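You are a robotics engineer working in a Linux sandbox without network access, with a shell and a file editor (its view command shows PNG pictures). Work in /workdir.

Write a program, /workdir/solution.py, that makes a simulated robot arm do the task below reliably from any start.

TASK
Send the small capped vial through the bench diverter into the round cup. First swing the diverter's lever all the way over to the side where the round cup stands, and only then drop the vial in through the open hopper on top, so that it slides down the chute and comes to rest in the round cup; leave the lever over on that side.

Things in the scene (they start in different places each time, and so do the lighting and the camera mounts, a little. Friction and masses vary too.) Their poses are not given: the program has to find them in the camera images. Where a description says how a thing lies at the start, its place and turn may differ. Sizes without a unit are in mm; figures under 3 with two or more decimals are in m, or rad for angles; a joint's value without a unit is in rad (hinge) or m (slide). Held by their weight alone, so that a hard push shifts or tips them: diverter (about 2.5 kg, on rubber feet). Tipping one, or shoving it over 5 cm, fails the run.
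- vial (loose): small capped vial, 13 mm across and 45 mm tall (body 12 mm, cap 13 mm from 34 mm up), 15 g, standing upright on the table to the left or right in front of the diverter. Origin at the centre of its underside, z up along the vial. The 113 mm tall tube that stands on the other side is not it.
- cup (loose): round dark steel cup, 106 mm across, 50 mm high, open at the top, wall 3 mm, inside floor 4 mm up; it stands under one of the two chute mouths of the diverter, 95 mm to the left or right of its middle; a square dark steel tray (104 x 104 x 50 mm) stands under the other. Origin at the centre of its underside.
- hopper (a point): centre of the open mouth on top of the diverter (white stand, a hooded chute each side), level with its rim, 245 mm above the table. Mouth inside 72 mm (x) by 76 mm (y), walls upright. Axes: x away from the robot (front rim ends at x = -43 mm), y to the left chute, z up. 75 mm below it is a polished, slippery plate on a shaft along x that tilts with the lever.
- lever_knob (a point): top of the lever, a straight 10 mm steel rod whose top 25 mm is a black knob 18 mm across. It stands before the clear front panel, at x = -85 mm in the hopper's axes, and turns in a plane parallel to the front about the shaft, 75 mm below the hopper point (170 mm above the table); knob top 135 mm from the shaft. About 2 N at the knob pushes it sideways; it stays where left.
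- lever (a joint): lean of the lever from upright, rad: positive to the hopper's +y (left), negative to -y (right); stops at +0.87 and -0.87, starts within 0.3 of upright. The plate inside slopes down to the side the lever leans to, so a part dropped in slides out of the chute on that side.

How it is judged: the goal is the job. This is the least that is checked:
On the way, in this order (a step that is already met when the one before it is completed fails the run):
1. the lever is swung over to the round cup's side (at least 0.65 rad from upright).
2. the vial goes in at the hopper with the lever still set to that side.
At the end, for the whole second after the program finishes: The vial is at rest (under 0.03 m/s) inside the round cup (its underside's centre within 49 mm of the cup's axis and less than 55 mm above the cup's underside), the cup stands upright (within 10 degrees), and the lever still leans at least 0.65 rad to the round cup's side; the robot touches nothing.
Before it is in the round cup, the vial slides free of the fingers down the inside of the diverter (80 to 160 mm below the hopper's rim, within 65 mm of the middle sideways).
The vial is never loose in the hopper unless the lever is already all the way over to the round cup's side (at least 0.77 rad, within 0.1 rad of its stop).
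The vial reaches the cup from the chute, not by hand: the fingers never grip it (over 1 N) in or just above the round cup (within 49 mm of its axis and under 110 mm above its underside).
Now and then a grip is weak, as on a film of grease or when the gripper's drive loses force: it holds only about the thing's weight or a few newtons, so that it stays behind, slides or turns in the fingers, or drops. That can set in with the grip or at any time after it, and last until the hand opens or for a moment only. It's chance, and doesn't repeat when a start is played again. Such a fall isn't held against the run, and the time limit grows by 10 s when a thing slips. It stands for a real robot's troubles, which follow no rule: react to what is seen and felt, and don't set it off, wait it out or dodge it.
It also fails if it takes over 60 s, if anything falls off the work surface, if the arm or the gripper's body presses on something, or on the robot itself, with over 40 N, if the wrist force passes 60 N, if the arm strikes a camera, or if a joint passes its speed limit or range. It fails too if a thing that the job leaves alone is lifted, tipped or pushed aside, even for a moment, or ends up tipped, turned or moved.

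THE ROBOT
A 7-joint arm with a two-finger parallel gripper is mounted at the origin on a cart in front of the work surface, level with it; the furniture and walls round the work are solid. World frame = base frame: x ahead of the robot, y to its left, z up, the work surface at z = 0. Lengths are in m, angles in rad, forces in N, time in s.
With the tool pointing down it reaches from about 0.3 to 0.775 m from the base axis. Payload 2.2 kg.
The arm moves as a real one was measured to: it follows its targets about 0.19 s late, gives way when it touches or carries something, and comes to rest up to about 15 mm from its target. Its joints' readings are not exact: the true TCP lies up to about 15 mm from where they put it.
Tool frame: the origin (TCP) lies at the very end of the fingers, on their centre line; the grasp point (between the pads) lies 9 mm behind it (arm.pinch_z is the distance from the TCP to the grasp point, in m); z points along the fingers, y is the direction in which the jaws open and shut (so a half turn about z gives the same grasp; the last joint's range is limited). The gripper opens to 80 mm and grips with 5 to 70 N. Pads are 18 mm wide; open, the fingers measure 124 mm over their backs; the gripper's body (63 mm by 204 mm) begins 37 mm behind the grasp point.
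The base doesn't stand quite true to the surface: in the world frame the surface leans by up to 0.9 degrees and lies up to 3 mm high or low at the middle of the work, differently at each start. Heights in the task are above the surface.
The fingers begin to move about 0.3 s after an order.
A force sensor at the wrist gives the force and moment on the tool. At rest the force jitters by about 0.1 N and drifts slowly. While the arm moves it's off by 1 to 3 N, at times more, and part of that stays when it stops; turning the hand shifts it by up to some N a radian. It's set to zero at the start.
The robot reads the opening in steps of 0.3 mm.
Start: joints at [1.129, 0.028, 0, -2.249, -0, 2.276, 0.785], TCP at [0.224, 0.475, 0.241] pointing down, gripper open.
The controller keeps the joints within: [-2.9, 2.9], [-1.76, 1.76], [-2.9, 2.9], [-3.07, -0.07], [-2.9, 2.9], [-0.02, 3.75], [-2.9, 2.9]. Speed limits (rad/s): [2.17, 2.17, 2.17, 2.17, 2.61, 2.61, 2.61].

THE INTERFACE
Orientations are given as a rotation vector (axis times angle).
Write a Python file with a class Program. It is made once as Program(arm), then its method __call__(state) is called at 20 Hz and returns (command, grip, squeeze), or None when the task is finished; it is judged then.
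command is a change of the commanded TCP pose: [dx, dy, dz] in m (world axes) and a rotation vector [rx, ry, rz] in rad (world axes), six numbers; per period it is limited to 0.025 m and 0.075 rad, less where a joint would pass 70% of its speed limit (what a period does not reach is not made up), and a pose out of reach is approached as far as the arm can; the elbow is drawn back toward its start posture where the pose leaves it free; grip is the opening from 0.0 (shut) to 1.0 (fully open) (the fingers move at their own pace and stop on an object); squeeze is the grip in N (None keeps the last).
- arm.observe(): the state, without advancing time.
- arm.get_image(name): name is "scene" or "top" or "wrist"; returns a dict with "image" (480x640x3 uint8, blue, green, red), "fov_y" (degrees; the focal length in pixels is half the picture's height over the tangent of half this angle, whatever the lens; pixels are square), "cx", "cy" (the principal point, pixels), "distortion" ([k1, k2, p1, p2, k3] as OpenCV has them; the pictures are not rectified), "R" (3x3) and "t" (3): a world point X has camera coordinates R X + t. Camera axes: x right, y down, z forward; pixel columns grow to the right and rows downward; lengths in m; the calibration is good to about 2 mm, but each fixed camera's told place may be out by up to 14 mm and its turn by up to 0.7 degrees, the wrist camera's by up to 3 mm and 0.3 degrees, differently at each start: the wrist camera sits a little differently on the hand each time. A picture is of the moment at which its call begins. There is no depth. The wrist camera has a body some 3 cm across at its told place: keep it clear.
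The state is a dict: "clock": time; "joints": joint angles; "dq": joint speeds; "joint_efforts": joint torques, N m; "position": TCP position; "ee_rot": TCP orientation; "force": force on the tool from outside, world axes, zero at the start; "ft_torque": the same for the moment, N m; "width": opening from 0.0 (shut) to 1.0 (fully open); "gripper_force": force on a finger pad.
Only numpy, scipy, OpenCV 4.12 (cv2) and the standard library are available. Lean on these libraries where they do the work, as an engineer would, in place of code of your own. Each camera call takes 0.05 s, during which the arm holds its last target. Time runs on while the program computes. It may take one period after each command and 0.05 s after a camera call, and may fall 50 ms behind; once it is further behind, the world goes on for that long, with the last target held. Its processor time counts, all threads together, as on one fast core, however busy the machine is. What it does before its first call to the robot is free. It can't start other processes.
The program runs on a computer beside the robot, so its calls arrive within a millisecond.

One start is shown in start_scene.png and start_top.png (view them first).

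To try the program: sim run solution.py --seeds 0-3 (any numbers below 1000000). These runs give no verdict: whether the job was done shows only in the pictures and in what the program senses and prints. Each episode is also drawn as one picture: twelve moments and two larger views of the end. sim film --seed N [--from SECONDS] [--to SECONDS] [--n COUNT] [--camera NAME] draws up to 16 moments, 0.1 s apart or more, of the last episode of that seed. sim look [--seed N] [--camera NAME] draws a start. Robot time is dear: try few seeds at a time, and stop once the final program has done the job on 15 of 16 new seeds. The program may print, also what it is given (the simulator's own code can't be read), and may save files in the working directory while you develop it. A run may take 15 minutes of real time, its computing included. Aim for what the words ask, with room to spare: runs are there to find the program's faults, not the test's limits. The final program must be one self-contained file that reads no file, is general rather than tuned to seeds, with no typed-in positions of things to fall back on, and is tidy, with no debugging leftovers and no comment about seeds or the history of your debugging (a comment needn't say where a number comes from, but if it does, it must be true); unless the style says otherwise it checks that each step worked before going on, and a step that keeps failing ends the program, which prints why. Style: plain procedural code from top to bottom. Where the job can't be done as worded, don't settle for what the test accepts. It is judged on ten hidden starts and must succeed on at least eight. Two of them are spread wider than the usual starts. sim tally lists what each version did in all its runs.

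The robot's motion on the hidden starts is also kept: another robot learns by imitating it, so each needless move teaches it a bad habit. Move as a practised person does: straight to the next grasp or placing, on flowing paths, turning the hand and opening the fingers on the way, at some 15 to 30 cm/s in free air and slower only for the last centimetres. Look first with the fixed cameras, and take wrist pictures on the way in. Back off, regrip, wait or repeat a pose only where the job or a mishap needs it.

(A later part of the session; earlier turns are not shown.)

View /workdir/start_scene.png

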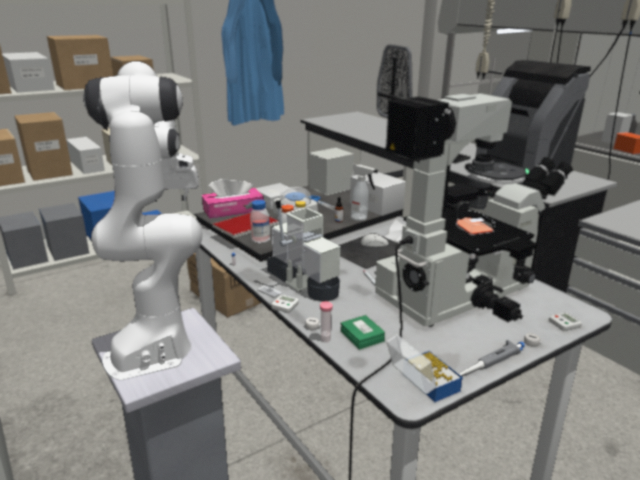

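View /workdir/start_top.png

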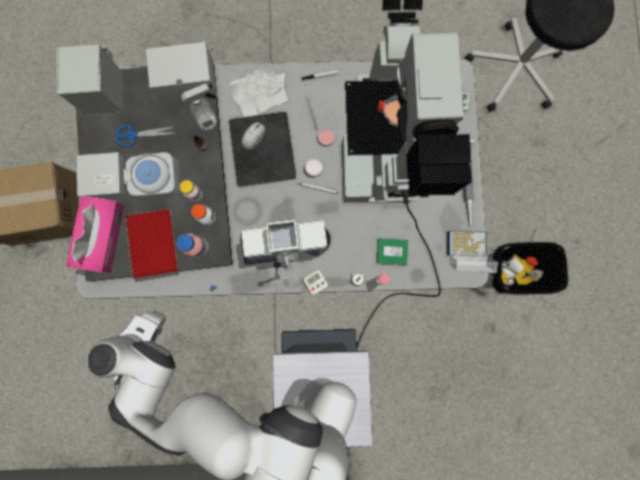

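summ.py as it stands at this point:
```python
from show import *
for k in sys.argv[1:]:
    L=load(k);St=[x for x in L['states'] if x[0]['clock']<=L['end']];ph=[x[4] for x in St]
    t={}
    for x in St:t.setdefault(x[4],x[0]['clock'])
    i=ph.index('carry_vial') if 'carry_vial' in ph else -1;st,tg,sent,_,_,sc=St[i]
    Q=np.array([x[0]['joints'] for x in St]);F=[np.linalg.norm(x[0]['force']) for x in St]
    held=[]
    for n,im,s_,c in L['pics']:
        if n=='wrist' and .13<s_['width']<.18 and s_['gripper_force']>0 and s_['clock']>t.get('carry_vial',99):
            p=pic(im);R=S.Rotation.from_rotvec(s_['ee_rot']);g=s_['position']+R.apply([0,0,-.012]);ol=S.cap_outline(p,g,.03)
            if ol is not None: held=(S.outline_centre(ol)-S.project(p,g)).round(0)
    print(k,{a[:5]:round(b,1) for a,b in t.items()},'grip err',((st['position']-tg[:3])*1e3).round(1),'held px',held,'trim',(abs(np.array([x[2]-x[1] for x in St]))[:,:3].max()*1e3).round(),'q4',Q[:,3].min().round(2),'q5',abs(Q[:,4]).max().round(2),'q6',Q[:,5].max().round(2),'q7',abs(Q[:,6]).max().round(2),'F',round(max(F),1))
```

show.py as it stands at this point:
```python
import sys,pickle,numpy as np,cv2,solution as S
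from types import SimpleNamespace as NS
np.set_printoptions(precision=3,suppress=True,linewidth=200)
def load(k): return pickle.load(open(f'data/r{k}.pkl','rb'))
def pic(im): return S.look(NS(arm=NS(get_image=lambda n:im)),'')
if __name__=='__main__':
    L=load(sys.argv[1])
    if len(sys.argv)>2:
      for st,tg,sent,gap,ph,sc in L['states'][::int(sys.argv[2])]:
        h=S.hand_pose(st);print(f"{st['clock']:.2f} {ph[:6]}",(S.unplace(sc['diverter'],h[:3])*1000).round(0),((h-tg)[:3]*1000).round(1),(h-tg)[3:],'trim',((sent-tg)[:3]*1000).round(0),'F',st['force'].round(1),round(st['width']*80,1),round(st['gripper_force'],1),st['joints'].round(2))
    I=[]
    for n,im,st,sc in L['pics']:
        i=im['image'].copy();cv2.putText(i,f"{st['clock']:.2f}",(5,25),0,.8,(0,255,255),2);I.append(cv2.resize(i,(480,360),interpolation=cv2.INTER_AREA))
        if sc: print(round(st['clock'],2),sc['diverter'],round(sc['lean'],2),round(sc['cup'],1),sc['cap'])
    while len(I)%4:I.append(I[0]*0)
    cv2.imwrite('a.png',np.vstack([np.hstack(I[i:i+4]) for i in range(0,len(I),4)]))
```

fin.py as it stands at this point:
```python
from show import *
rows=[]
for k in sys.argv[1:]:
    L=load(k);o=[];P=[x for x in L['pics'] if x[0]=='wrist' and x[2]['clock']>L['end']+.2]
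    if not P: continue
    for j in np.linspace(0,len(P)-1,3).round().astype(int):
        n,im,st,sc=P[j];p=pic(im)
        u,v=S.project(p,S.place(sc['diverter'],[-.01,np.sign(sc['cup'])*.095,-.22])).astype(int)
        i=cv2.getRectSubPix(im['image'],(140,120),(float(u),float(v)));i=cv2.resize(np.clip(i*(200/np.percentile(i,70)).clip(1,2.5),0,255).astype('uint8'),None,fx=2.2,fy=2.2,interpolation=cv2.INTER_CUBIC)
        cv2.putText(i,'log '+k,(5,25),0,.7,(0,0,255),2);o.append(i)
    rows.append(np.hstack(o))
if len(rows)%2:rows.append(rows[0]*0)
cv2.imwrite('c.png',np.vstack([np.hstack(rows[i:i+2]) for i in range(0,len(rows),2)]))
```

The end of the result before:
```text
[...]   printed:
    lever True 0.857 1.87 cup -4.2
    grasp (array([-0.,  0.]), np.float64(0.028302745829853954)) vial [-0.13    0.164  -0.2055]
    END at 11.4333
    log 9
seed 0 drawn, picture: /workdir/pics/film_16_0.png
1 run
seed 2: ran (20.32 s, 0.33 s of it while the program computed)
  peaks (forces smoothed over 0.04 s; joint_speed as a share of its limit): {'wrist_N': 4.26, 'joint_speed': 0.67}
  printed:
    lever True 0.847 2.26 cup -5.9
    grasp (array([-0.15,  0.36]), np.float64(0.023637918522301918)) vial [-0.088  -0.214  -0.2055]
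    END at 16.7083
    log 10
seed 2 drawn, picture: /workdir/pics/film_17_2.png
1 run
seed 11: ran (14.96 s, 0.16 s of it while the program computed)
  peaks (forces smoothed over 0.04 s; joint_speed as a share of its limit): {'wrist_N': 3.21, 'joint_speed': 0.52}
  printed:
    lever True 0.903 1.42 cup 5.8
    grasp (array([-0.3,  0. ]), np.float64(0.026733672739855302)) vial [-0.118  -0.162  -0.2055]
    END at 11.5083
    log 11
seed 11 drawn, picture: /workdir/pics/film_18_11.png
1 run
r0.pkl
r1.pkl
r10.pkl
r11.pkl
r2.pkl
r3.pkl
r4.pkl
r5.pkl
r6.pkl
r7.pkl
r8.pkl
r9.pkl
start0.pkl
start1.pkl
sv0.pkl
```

```bash
cd /workdir; python3 summ.py 8 9 10 11; python3 show.py 10 4 | awk '$1>2.0 && $1<16' | cut -c1-175; python3 show.py 8 2 | awk '$1>6.5' | cut -c1-175; python3 fin.py 9 10 11
```

View /workdir/pics/film_14_210.png

View /workdir/a.png

View /workdir/c.png

```text
8 {'swing': 0.0, 'leave': 4.5, '': 8.6} grip err [-4.1  2.2 58.6] held px [] trim 15.0 q4 -2.59 q5 0.18 q6 2.79 q7 1.79 F 13.6
9 {'swing': 0.0, 'leave': 4.5, 'grip_': 7.3, 'carry': 7.9, 'relea': 10.3, '': 11.4} grip err [ 1.8  0.8 -0.8] held px [6. 7.] trim 16.0 q4 -2.77 q5 0.17 q6 2.81 q7 1.33 F 3.6
10 {'swing': 0.0, 'leave': 4.0, 'grip_': 8.9, 'carry': 10.2, 'relea': 15.6, '': 16.7} grip err [ 4.  -1.   7.6] held px [ 4. -3.] trim 120.0 q4 -2.99 q5 2.12 q6 3.24 q7 2.46 F 4.5
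11 {'swing': 0.0, 'leave': 4.6, 'grip_': 7.5, 'carry': 8.1, 'relea': 10.5, '': 11.5} grip err [ 1.7 -0.7 -2. ] held px [5. 7.] trim 15.0 q4 -2.87 q5 0.25 q6 2.94 q7 1.1 F 3.5
2.05 swing_ [-151.  101.  112.] [-27.9  49.6   5.3] [ 0.151 -0.045 -0.   ] trim [-11.   2.  -0.] F [-0.2 -0.5  0.2] 0.5 0.0 [ 0.6  -0.53 -0.19 -2.54 -0.13  2.22  1.14]
2.30 swing_ [-125.   55.  108.] [-24.   33.7  15.6] [ 0.111 -0.033 -0.001] trim [-8.  4. -0.] F [ 0.3 -0.7 -0. ] 0.5 0.0 [ 0.5  -0.53 -0.22 -2.56 -0.15  2.26  1.17]
2.55 swing_ [-105.   26.   97.] [-17.   12.   29.9] [ 0.037 -0.003  0.003] trim [-5.  4. -1.] F [-0.8 -1.1  0.4] 0.5 0.0 [ 0.43 -0.51 -0.23 -2.59 -0.16  2.35  1.19]
2.80 swing_ [-94.  17.  70.] [-8.3 15.6 21.4] [ 0.006  0.002 -0.002] trim [-1.  1. -1.] F [-0.7 -0.1 -0.8] 0.5 0.0 [ 0.4  -0.45 -0.23 -2.61 -0.16  2.44  1.19]
3.00 swing_ [-88.  10.  52.] [-0.3 27.6  7.4] [-0.015 -0.005 -0.007] trim [ 1.  0. -0.] F [-0.   0.  -0.3] 0.5 0.0 [ 0.38 -0.4  -0.23 -2.62 -0.16  2.48  1.19]
3.20 swing_ [-83. -10.  45.] [ 4.1 28.4  9.7] [-0.022 -0.008 -0.007] trim [ 1.  1. -1.] F [-1.8  1.2  0.8] 0.5 0.9 [ 0.34 -0.39 -0.24 -2.63 -0.16  2.5   1.15]
3.40 swing_ [-82. -29.  38.] [ 4.7 25.7 13.5] [-0.015 -0.004 -0.004] trim [-0. -0. -1.] F [-1.7  1.2  1.5] 0.5 0.9 [ 0.3  -0.39 -0.25 -2.65 -0.17  2.52  1.11]
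3.60 swing_ [-83. -47.  29.] [ 2.5 16.9 12.3] [-0.008  0.003 -0.   ] trim [-1. -2. -1.] F [0.2 1.2 0.3] 0.5 0.7 [ 0.26 -0.39 -0.26 -2.68 -0.17  2.56  1.06]
3.80 swing_ [-84. -59.  20.] [ 1.3 11.9 10.9] [-0.002  0.005  0.001] trim [-1. -3. -1.] F [0.2 1.7 0.9] 0.5 0.7 [ 0.23 -0.38 -0.26 -2.7  -0.17  2.59  1.03]
4.00 swing_ [-84. -68.  13.] [0.4 6.4 7.1] [0.    0.003 0.   ] trim [-1. -4. -2.] F [0.2 1.9 0.3] 0.5 0.7 [ 0.21 -0.37 -0.26 -2.71 -0.17  2.61  1.01]
4.26 leave_ [-84. -71.  11.] [ 3.4 -6.4 -7.5] [ 0.004  0.005 -0.004] trim [-1. -4. -4.] F [-1.7  1.8  2.5] 0.5 1.8 [ 0.19 -0.36 -0.25 -2.71 -0.17  2.62  0.99]
4.46 leave_ [-84. -67.  13.] [ 26.5 -10.3 -16.1] [ 0.014  0.009 -0.01 ] trim [-2. -5. -3.] F [-0.   0.1  0.1] 0.5 0.0 [ 0.18 -0.37 -0.22 -2.71 -0.17  2.62  0.99]
4.66 leave_ [-94. -66.  18.] [36.2  6.4 -2.2] [ 0.018 -0.007 -0.011] trim [-4. -3.  0.] F [0.3 0.  0.4] 0.5 0.0 [ 0.16 -0.41 -0.2  -2.73 -0.17  2.59  0.99]
4.86 leave_ [-115.  -75.   19.] [28.6 43.5 22.4] [ 0.009 -0.035 -0.003] trim [-8.  1.  3.] F [0.6 0.7 0.1] 0.5 0.0 [ 0.13 -0.49 -0.19 -2.79 -0.17  2.58  0.99]
5.06 leave_ [-135. -113.    4.] [12.9 55.6 36. ] [-0.004 -0.052  0.003] trim [-8.  5.  5.] F [-0.8 -0.2 -0.1] 0.5 0.0 [ 0.04 -0.54 -0.21 -2.88 -0.21  2.63  0.94]
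5.26 leave_ [-145. -158.  -19.] [-1.8 37.7 37.3] [-0.007 -0.018  0.008] trim [-6.  8.  4.] F [-0.3 -0.7  0.6] 16.1 0.0 [-0.06 -0.52 -0.26 -2.96 -0.29  2.78  0.88]
5.46 leave_ [-150. -184.  -43.] [-8.2 14.4 19.4] [-0.007  0.     0.008] trim [-3.  5.  0.] F [-0.6 -1.5 -0.3] 34.2 0.0 [-0.14 -0.44 -0.28 -2.99 -0.35  2.91  0.85]
5.71 leave_ [-147. -189.  -59.] [-5.   8.8  7.5] [ 0.003 -0.009  0.003] trim [ 1. -1. -1.] F [ 0.2 -0.3  0.2] 36.0 0.0 [-0.15 -0.36 -0.28 -2.98 -0.36  2.97  0.85]
5.96 leave_ [-144. -194.  -66.] [-3.3  3.4  5.4] [ 0.004 -0.005  0.001] trim [ 2. -3. -1.] F [-0.7 -0.  -0. ] 36.0 0.0 [-0.17 -0.32 -0.28 -2.97 -0.38  3.01  0.85]
6.21 leave_ [-142. -197.  -70.] [-2.7  0.4  5.2] [ 0.004 -0.003  0.001] trim [ 3. -2. -1.] F [-0.4 -0.3  0.1] 36.0 0.0 [-0.17 -0.29 -0.28 -2.96 -0.39  3.03  0.85]
6.46 leave_ [-140. -198.  -74.] [-2.6 -0.3  6. ] [ 0.008 -0.001  0.   ] trim [ 3. -2. -1.] F [-0.5 -0.3  0.1] 36.0 0.0 [-0.18 -0.27 -0.28 -2.96 -0.39  3.05  0.85]
6.71 leave_ [-139. -199.  -79.] [-3.  -0.3  7.2] [ 0.011 -0.    -0.   ] trim [ 3. -2. -1.] F [-0.  -0.3 -0.2] 36.0 0.0 [-0.19 -0.24 -0.27 -2.95 -0.39  3.07  0.85]
6.96 leave_ [-137. -199.  -84.] [-3.3 -0.2  8.4] [ 0.009  0.001 -0.001] trim [ 4. -1. -1.] F [-0.2  0.   0.2] 36.0 0.0 [-0.2  -0.21 -0.26 -2.95 -0.39  3.1   0.85]
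7.21 leave_ [-135. -198.  -90.] [-3.4  0.3  9.3] [ 0.005  0.001 -0.002] trim [ 4. -1. -1.] F [-0.5 -0.1  0.3] 36.0 0.0 [-0.21 -0.18 -0.25 -2.94 -0.4   3.12  0.87]
7.46 leave_ [-132. -199.  -96.] [-3.5  0.6 10.1] [ 0.002  0.001 -0.003] trim [ 4. -1. -1.] F [-0.3 -0.1  0.1] 36.0 0.0 [-0.23 -0.15 -0.23 -2.93 -0.41  3.15  0.88]
7.71 leave_ [-130. -199. -104.] [-5.4  1.6 15.9] [ 0.001  0.001 -0.004] trim [ 4. -1. -2.] F [-0.6 -0.4 -0.2] 36.0 0.0 [-0.26 -0.11 -0.2  -2.92 -0.44  3.18  0.91]
7.96 leave_ [-126. -197. -111.] [-16.    7.7  49.6] [ 0.006  0.001 -0.012] trim [ 4. -1. -3.] F [-0.7 -0.4  0.2] 36.0 0.0 [-0.4  -0.06 -0.08 -2.89 -0.58  3.2   1.03]
8.21 leave_ [-119. -197. -116.] [-17.9  10.2  71. ] [ 0.001  0.011 -0.017] trim [  5.  -3. -15.] F [-0.6 -0.2 -0. ] 36.0 0.0 [-0.51 -0.01 -0.04 -2.83 -0.93  3.21  1.33]
8.46 leave_ [-112. -194. -124.] [-16.3  14.7  82.7] [-0.006  0.023 -0.01 ] trim [  9.  -9. -43.] F [ 0.4 -0.8 -0.1] 36.0 0.0 [-0.43  0.06 -0.14 -2.73 -1.31  3.23  1.69]
8.71 leave_ [-107. -191. -135.] [-13.2  19.5  81.8] [-0.004  0.024 -0.015] trim [ 14. -17. -75.] F [-0.  -0.9 -0.3] 36.0 0.0 [-0.42  0.13 -0.15 -2.63 -1.66  3.24  2.06]
8.96 grip_v [-103. -190. -157.] [-9.1 20.3 60.2] [ 0.006  0.015 -0.008] trim [  19.  -27. -104.] F [-0.9  0.1  0.2] 36.0 0.0 [-0.58  0.22  0.04 -2.52 -2.    3.22  2.39]
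9.16 grip_v [ -98. -200. -183.] [-4.9  8.6 34.1] [ 0.002  0.005 -0.009] trim [  21.  -30. -120.] F [-0.  -1.  -0.7] 36.0 0.0 [-0.76  0.32  0.21 -2.46 -2.1   3.15  2.46]
9.36 grip_v [ -95. -206. -205.] [-2.2  2.5 12.8] [-0.014 -0.007  0.007] trim [  22.  -31. -120.] F [-0.1 -0.3 -0.1] 36.0 0.0 [-0.88  0.41  0.32 -2.42 -2.12  3.11  2.46]
9.56 grip_v [ -92. -206. -211.] [1.1 1.7 6.4] [-0.01  -0.005  0.017] trim [  22.  -32. -120.] F [-0.3 -0.7 -0. ] 36.0 0.0 [-0.96  0.45  0.38 -2.41 -2.12  3.08  2.43]
9.76 grip_v [ -88. -208. -210.] [4.4 0.  7.7] [0.003 0.006 0.014] trim [  20.  -32. -120.] F [-0.6 -0.4  0. ] 36.0 0.0 [-1.    0.46  0.43 -2.41 -2.12  3.06  2.4 ]
9.96 grip_v [ -87. -209. -209.] [ 5.9 -1.4  8.7] [0.006 0.011 0.011] trim [  17.  -32. -120.] F [-0.3 -0.4 -0.2] 29.9 0.0 [-1.04  0.46  0.46 -2.42 -2.11  3.04  2.37]
10.16 carry_ [ -89. -208. -209.] [ 4.  -1.   7.6] [0.004 0.006 0.007] trim [  16.  -31. -120.] F [-0.3 -0.2  0.5] 12.1 20.0 [-1.07  0.46  0.49 -2.43 -2.09  3.03  2.35]
10.36 carry_ [ -91. -208. -209.] [ 3.8 -0.8  3. ] [0.003 0.003 0.005] trim [  15.  -31. -120.] F [-0.1 -0.6 -0.2] 12.1 19.9 [-1.09  0.46  0.51 -2.44 -2.07  3.02  2.32]
10.56 carry_ [ -93. -206. -209.] [ 5.7 -0.4 -5.7] [ 0.001 -0.003  0.008] trim [  14.  -32. -120.] F [-0.2 -0.3 -0.3] 12.1 19.9 [-1.11  0.46  0.52 -2.45 -2.05  3.02  2.3 ]
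10.76 carry_ [ -95. -206. -206.] [  7.2  -1.  -12.5] [-0.001 -0.007  0.007] trim [  13.  -32. -120.] F [-0.1 -0.  -0.6] 12.1 19.9 [-1.12  0.45  0.54 -2.46 -2.02  3.02  2.27]
10.96 carry_ [ -98. -207. -198.] [  6.4  -2.6 -12.1] [-0.004 -0.004 -0.005] trim [  12.  -32. -119.] F [-0.  -0.6 -0.1] 12.1 19.9 [-1.13  0.42  0.55 -2.49 -1.99  3.02  2.25]
11.16 carry_ [-102. -207. -189.] [ 4.2 -2.4 -8.5] [-0.004 -0.001 -0.013] trim [  12.  -31. -119.] F [-0.4  0.1  0.1] 12.1 19.9 [-1.14  0.38  0.56 -2.51 -1.97  3.03  2.24]
11.36 carry_ [-106. -206. -182.] [ 2.7 -2.  -6.6] [-0.003  0.    -0.011] trim [  12.  -31. -119.] F [-0.7 -0.7 -0.3] 12.1 19.9 [-1.15  0.34  0.56 -2.53 -1.95  3.05  2.23]
11.56 carry_ [-108. -205. -176.] [ 2.2 -1.6 -6.5] [-0.002 -0.    -0.007] trim [  12.  -30. -119.] F [-0.3 -0.3 -0.2] 12.1 19.9 [-1.15  0.32  0.56 -2.54 -1.93  3.07  2.21]
11.76 carry_ [-110. -204. -171.] [ 2.8 -0.7 -6.8] [-0.    -0.    -0.004] trim [  12.  -30. -119.] F [-0. -0.  0.] 12.1 19.9 [-1.15  0.3   0.56 -2.56 -1.9   3.08  2.18]
11.96 carry_ [-111. -203. -166.] [ 3.6  0.2 -7. ] [ 0.001 -0.    -0.002] trim [  11.  -31. -119.] F [-0.2 -0.1  0.3] 12.1 19.9 [-1.15  0.27  0.56 -2.57 -1.87  3.1   2.15]
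12.16 carry_ [-114. -204. -160.] [ 2.7 -1.2 -7.3] [-0.    -0.002  0.002] trim [  11.  -31. -119.] F [-0.3  0.  -0.5] 12.1 19.9 [-1.15  0.25  0.55 -2.59 -1.82  3.12  2.11]
12.36 carry_ [-117. -205. -155.] [ 1.4 -3.2 -7.9] [-0.002 -0.004  0.005] trim [  12.  -30. -119.] F [-0.3 -0.2 -0.1] 12.1 19.9 [-1.15  0.22  0.53 -2.61 -1.77  3.14  2.06]
12.56 carry_ [-119. -204. -150.] [ 2.  -2.5 -8.4] [-0.001 -0.005  0.004] trim [  12.  -29. -119.] F [-0.4 -0.4 -0.2] 12.1 19.9 [-1.13  0.19  0.51 -2.64 -1.7   3.15  2.  ]
12.76 carry_ [-120. -202. -143.] [ 3.2 -1.4 -8.3] [-0.001 -0.005  0.001] trim [  12.  -29. -119.] F [-0.3 -0.4  0.1] 12.1 19.9 [-1.1   0.15  0.48 -2.67 -1.61  3.17  1.92]
12.96 carry_ [-122. -202. -137.] [ 3.8 -1.3 -8.1] [-0.001 -0.005  0.001] trim [  12.  -29. -119.] F [ 0.1 -0.4 -0.2] 12.1 19.9 [-1.07  0.11  0.46 -2.7  -1.48  3.19  1.8 ]
13.16 carry_ [-123. -201. -131.] [ 5.  -1.2 -7.9] [-0.003 -0.006  0.003] trim [  11.  -29. -119.] F [-0.4 -0.3 -0.1] 12.1 19.9 [-1.05  0.07  0.44 -2.76 -1.28  3.21  1.61]
13.36 carry_ [-125. -202. -126.] [ 5.2 -2.7 -9.8] [-0.003 -0.008  0.003] trim [  10.  -29. -119.] F [-0.  -0.4 -0.2] 12.1 19.9 [-0.96  0.02  0.38 -2.82 -0.96  3.23  1.33]
13.56 carry_ [-130. -203. -123.] [  4.6  -5.1 -18.3] [ 0.    -0.009 -0.005] trim [  11.  -27. -117.] F [-0.5 -0.4 -0.4] 12.1 19.9 [-0.7  -0.01  0.15 -2.87 -0.76  3.23  1.16]
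13.76 carry_ [-131. -203. -112.] [ 18.8 -15.6 -59.6] [ 0.     0.007 -0.006] trim [  10.  -26. -116.] F [-0.2 -0.5 -1.5] 12.1 19.9 [-0.43 -0.06 -0.09 -2.9  -0.63  3.22  1.06]
13.96 carry_ [-135. -201.  -77.] [ 14.8 -36.1 -71.4] [-0.011 -0.008 -0.034] trim [   7.  -22. -114.] F [-0.3 -0.5 -0.5] 12.1 19.9 [-0.21 -0.24 -0.26 -2.93 -0.52  3.04  0.97]
14.16 carry_ [-139. -177.  -20.] [ -3.4 -46.  -53.9] [-0.023 -0.003 -0.037] trim [  -0.  -21. -115.] F [ 0.8 -0.6  1.4] 12.1 19.9 [-0.09 -0.49 -0.28 -2.94 -0.43  2.8   0.96]
14.36 carry_ [-144. -138.   27.] [-34.  -43.9 -35.1] [-0.005  0.02  -0.007] trim [  -2.  -24. -117.] F [-0.8 -0.6  0.5] 12.1 19.9 [ 0.01 -0.67 -0.27 -2.93 -0.34  2.64  0.96]
14.56 carry_ [-136.  -99.   57.] [-61.3 -37.  -17.7] [0.014 0.038 0.014] trim [   2.  -27. -117.] F [-1.5  0.5 -0.5] 12.1 19.9 [ 0.11 -0.71 -0.24 -2.89 -0.26  2.58  0.98]
14.81 carry_ [-99. -62.  83.] [-70.1 -28.8  12.7] [0.014 0.041 0.02 ] trim [   8.  -28. -120.] F [-0.2  0.2  0.9] 12.1 19.9 [ 0.19 -0.59 -0.21 -2.75 -0.17  2.56  1.01]
15.01 carry_ [-61. -38.  79.] [-56.6 -23.2  28.8] [0.009 0.006 0.012] trim [  15.  -26. -120.] F [-0.8 -0.7  0.9] 12.1 19.9 [ 0.22 -0.43 -0.19 -2.62 -0.12  2.56  1.03]
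15.26 carry_ [-18. -12.  53.] [-21.3  -7.8  29.7] [ 0.005 -0.026 -0.001] trim [  20.  -25. -120.] F [-0.6  0.5  0. ] 12.1 19.9 [ 0.25 -0.22 -0.17 -2.49 -0.08  2.6   1.03]
15.46 carry_ [-0. -3. 24.] [-4.  -1.7 16.2] [-0.001 -0.026 -0.006] trim [  21.  -25. -116.] F [-0.2 -0.1 -0.4] 12.1 19.9 [ 0.25 -0.12 -0.17 -2.46 -0.05  2.68  1.03]
15.66 releas [5. 1. 7.] [2.1 1.1 2.1] [-0.006 -0.023 -0.006] trim [  20.  -25. -114.] F [-0.1 -0.1 -0.7] 12.1 19.9 [ 0.25 -0.07 -0.16 -2.46 -0.04  2.73  1.03]
15.86 releas [7. 2. 5.] [4.2 2.5 0.1] [-0.009 -0.015 -0.005] trim [  19.  -26. -115.] F [-0.5 -0.   0.2] 12.1 19.9 [ 0.24 -0.06 -0.16 -2.46 -0.03  2.75  1.03]
2.15 [ 0.534  0.041  0.25  -0.002 -0.015 -0.129] -0.25 -2.4 [ 0.422 -0.161  0.043]
2.4 [ 0.533  0.041  0.248 -0.011 -0.014 -0.13 ] -0.24 -4.5 [ 0.421 -0.162  0.044]
2.65 [ 0.532  0.043  0.247 -0.012 -0.012 -0.127] -0.24 -5.9 [ 0.42  -0.161  0.042]
5.46 [ 0.532  0.044  0.246 -0.011 -0.012 -0.123] -0.87 -5.9 [ 0.42  -0.16   0.042]
5.71 [ 0.532  0.044  0.246 -0.011 -0.012 -0.123] -0.87 -5.9 [ 0.417 -0.154  0.041]
5.96 [ 0.532  0.044  0.246 -0.011 -0.012 -0.123] -0.87 -5.9 [ 0.417 -0.153  0.041]
6.21 [ 0.532  0.044  0.246 -0.011 -0.012 -0.123] -0.87 -5.9 [ 0.416 -0.153  0.041]
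6.46 [ 0.532  0.044  0.246 -0.011 -0.012 -0.123] -0.87 -5.9 [ 0.416 -0.152  0.041]
6.71 [ 0.532  0.044  0.246 -0.011 -0.012 -0.123] -0.87 -5.9 [ 0.416 -0.152  0.041]
6.96 [ 0.532  0.044  0.246 -0.011 -0.012 -0.123] -0.87 -5.9 [ 0.416 -0.152  0.041]
7.21 [ 0.532  0.044  0.246 -0.011 -0.012 -0.123] -0.87 -5.9 [ 0.416 -0.152  0.041]
7.46 [ 0.532  0.044  0.246 -0.011 -0.012 -0.123] -0.87 -5.9 [ 0.416 -0.151  0.041]
7.71 [ 0.532  0.044  0.246 -0.011 -0.012 -0.123] -0.87 -5.9 [ 0.416 -0.151  0.041]
7.96 [ 0.532  0.044  0.246 -0.011 -0.012 -0.123] -0.87 -5.9 [ 0.416 -0.151  0.041]
8.26 [ 0.532  0.044  0.246 -0.011 -0.012 -0.123] -0.87 -5.9 [ 0.416 -0.151  0.041]
8.51 [ 0.532  0.044  0.246 -0.011 -0.012 -0.123] -0.87 -5.9 [ 0.415 -0.151  0.041]
8.76 [ 0.532  0.044  0.246 -0.011 -0.012 -0.123] -0.87 -5.9 [ 0.414 -0.152  0.041]
14.71 [ 0.532  0.044  0.246 -0.011 -0.012 -0.123] -0.87 -5.9 [ 0.413 -0.153  0.041]
15.06 [ 0.531  0.047  0.244 -0.004 -0.003 -0.12 ] -0.87 -5.9 [ 0.412 -0.148  0.038]
6.53 leave_ [-129.   85.   87.] [-7.1 -6.8  2.4] [-0.294  0.042  0.004] trim [ 2. -0. -0.] F [-0.5 -0.2  0.7] 36.0 0.0 [ 0.5  -0.26 -0.13 -2.41 -0.05  2.39  0.17]
6.62 leave_ [-127.   88.   86.] [-5.8 -6.3  1.4] [-0.293  0.04   0.003] trim [ 2. -0. -0.] F [-0.  -0.1  0.6] 36.0 0.0 [ 0.5  -0.25 -0.14 -2.39 -0.05  2.37  0.07]
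6.72 leave_ [-125.   91.   85.] [-4.7 -6.   0.7] [-0.293  0.038  0.001] trim [3. 0. 0.] F [ 0.5 -0.2 -0.1] 36.0 0.0 [ 0.51 -0.23 -0.14 -2.37 -0.05  2.35 -0.04]
6.83 leave_ [-123.   93.   84.] [-3.7 -5.9  0.5] [-0.292  0.037 -0.001] trim [3. 0. 0.] F [ 0.1 -0.3  0. ] 36.0 0.0 [ 0.52 -0.21 -0.15 -2.35 -0.05  2.33 -0.15]
6.92 leave_ [-122.   95.   84.] [-3.  -5.9  0.9] [-0.291  0.036 -0.003] trim [3. 0. 0.] F [0.1 0.6 0. ] 36.0 0.0 [ 0.53 -0.2  -0.15 -2.33 -0.05  2.32 -0.26]
7.03 leave_ [-120.   98.   84.] [-2.6 -6.   1.5] [-0.29   0.035 -0.005] trim [3. 0. 0.] F [-0.2  0.   0.1] 36.0 0.0 [ 0.53 -0.19 -0.15 -2.31 -0.05  2.3  -0.36]
7.12 leave_ [-119.  100.   83.] [-2.4 -6.3  2.2] [-0.29   0.035 -0.007] trim [3. 1. 0.] F [ 0.4  0.1 -0.2] 36.0 0.0 [ 0.54 -0.18 -0.15 -2.3  -0.05  2.28 -0.47]
7.22 leave_ [-118.  101.   83.] [-2.4 -6.6  3. ] [-0.289  0.034 -0.009] trim [2. 1. 0.] F [0.6 0.4 0.4] 36.0 0.0 [ 0.54 -0.16 -0.15 -2.28 -0.05  2.27 -0.58]
7.33 leave_ [-117.  103.   82.] [-2.4 -7.   3.7] [-0.289  0.034 -0.011] trim [2. 1. 0.] F [ 0.2 -0.   0.4] 36.0 0.0 [ 0.54 -0.15 -0.15 -2.27 -0.05  2.25 -0.69]
7.42 leave_ [-116.  105.   80.] [-2.4 -7.5  4.6] [-0.289  0.033 -0.013] trim [2. 2. 1.] F [ 0.   0.5 -0.3] 36.0 0.0 [ 0.55 -0.14 -0.15 -2.25 -0.05  2.24 -0.79]
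7.53 leave_ [-115.  107.   79.] [-2.5 -7.7  5.6] [-0.288  0.032 -0.014] trim [2. 2. 1.] F [0.4 0.4 0.2] 36.0 0.0 [ 0.55 -0.13 -0.15 -2.24 -0.04  2.23 -0.9 ]
7.62 leave_ [-114.  110.   77.] [-2.8 -7.7  6.9] [-0.289  0.03  -0.012] trim [2. 3. 1.] F [ 0.7 -0.5  0.1] 36.0 0.0 [ 0.55 -0.11 -0.15 -2.22 -0.04  2.21 -1.01]
7.72 leave_ [-113.  112.   75.] [-3.  -7.7  8.6] [-0.29   0.028 -0.009] trim [1. 3. 1.] F [0.6 0.4 0.1] 36.0 0.0 [ 0.55 -0.1  -0.15 -2.21 -0.03  2.2  -1.12]
7.83 leave_ [-112.  114.   72.] [-3.2 -7.9 11. ] [-0.29   0.026 -0.006] trim [1. 3. 1.] F [0.4 0.3 0.4] 36.0 0.0 [ 0.55 -0.08 -0.15 -2.2  -0.02  2.2  -1.23]
7.92 leave_ [-111.  117.   68.] [-3.5 -8.  14.7] [-0.289  0.022 -0.004] trim [1. 4. 1.] F [0.6 0.6 0.9] 36.0 0.0 [ 0.55 -0.07 -0.15 -2.19 -0.02  2.19 -1.35]
8.03 leave_ [-110.  119.   63.] [-3.8 -7.6 19. ] [-0.265  0.015 -0.003] trim [1. 4. 1.] F [0.3 1.2 0.5] 36.0 0.0 [ 0.55 -0.05 -0.15 -2.18 -0.01  2.19 -1.46]
8.12 leave_ [-110.  122.   57.] [-4.8 -6.7 24.5] [-0.218 -0.001 -0.002] trim [1. 4. 2.] F [0.1 0.5 0.1] 36.0 0.0 [ 0.55 -0.03 -0.15 -2.17 -0.01  2.19 -1.56]
8.22 leave_ [-110.  125.   50.] [-7.4 -5.6 37.4] [-0.146 -0.033 -0.001] trim [1. 5. 2.] F [0.6 0.2 1.2] 36.0 0.0 [ 0.55 -0.02 -0.15 -2.17 -0.    2.19 -1.65]
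8.32 leave_ [-109.  128.   40.] [-8.8 -4.  55.2] [-0.078 -0.058 -0.   ] trim [2. 5. 2.] F [ 0.  -0.1  1.2] 36.0 0.0 [ 0.55  0.   -0.14 -2.17  0.    2.21 -1.72]
8.43 leave_ [-104.  133.   27.] [-6.2 -1.1 68.1] [-0.04  -0.055  0.001] trim [1. 4. 2.] F [1.  0.4 0.8] 36.0 0.0 [ 0.55  0.03 -0.14 -2.18  0.01  2.26 -1.76]
8.53 leave_ [-100.  137.    4.] [-4.7  0.8 71.3] [-0.021 -0.042  0.001] trim [0. 3. 2.] F [-0.9  1.2  2.4] 36.0 1.0 [ 0.55  0.07 -0.14 -2.21  0.01  2.35 -1.78]
8.57 [ 0.587  0.075  0.244 -0.011 -0.004 -0.14 ] 0.87 6.2 [0.527 0.23  0.036]
8.62 [ 0.587  0.075  0.244 -0.011 -0.004 -0.14 ] 0.87 6.2 [0.527 0.23  0.036]
```

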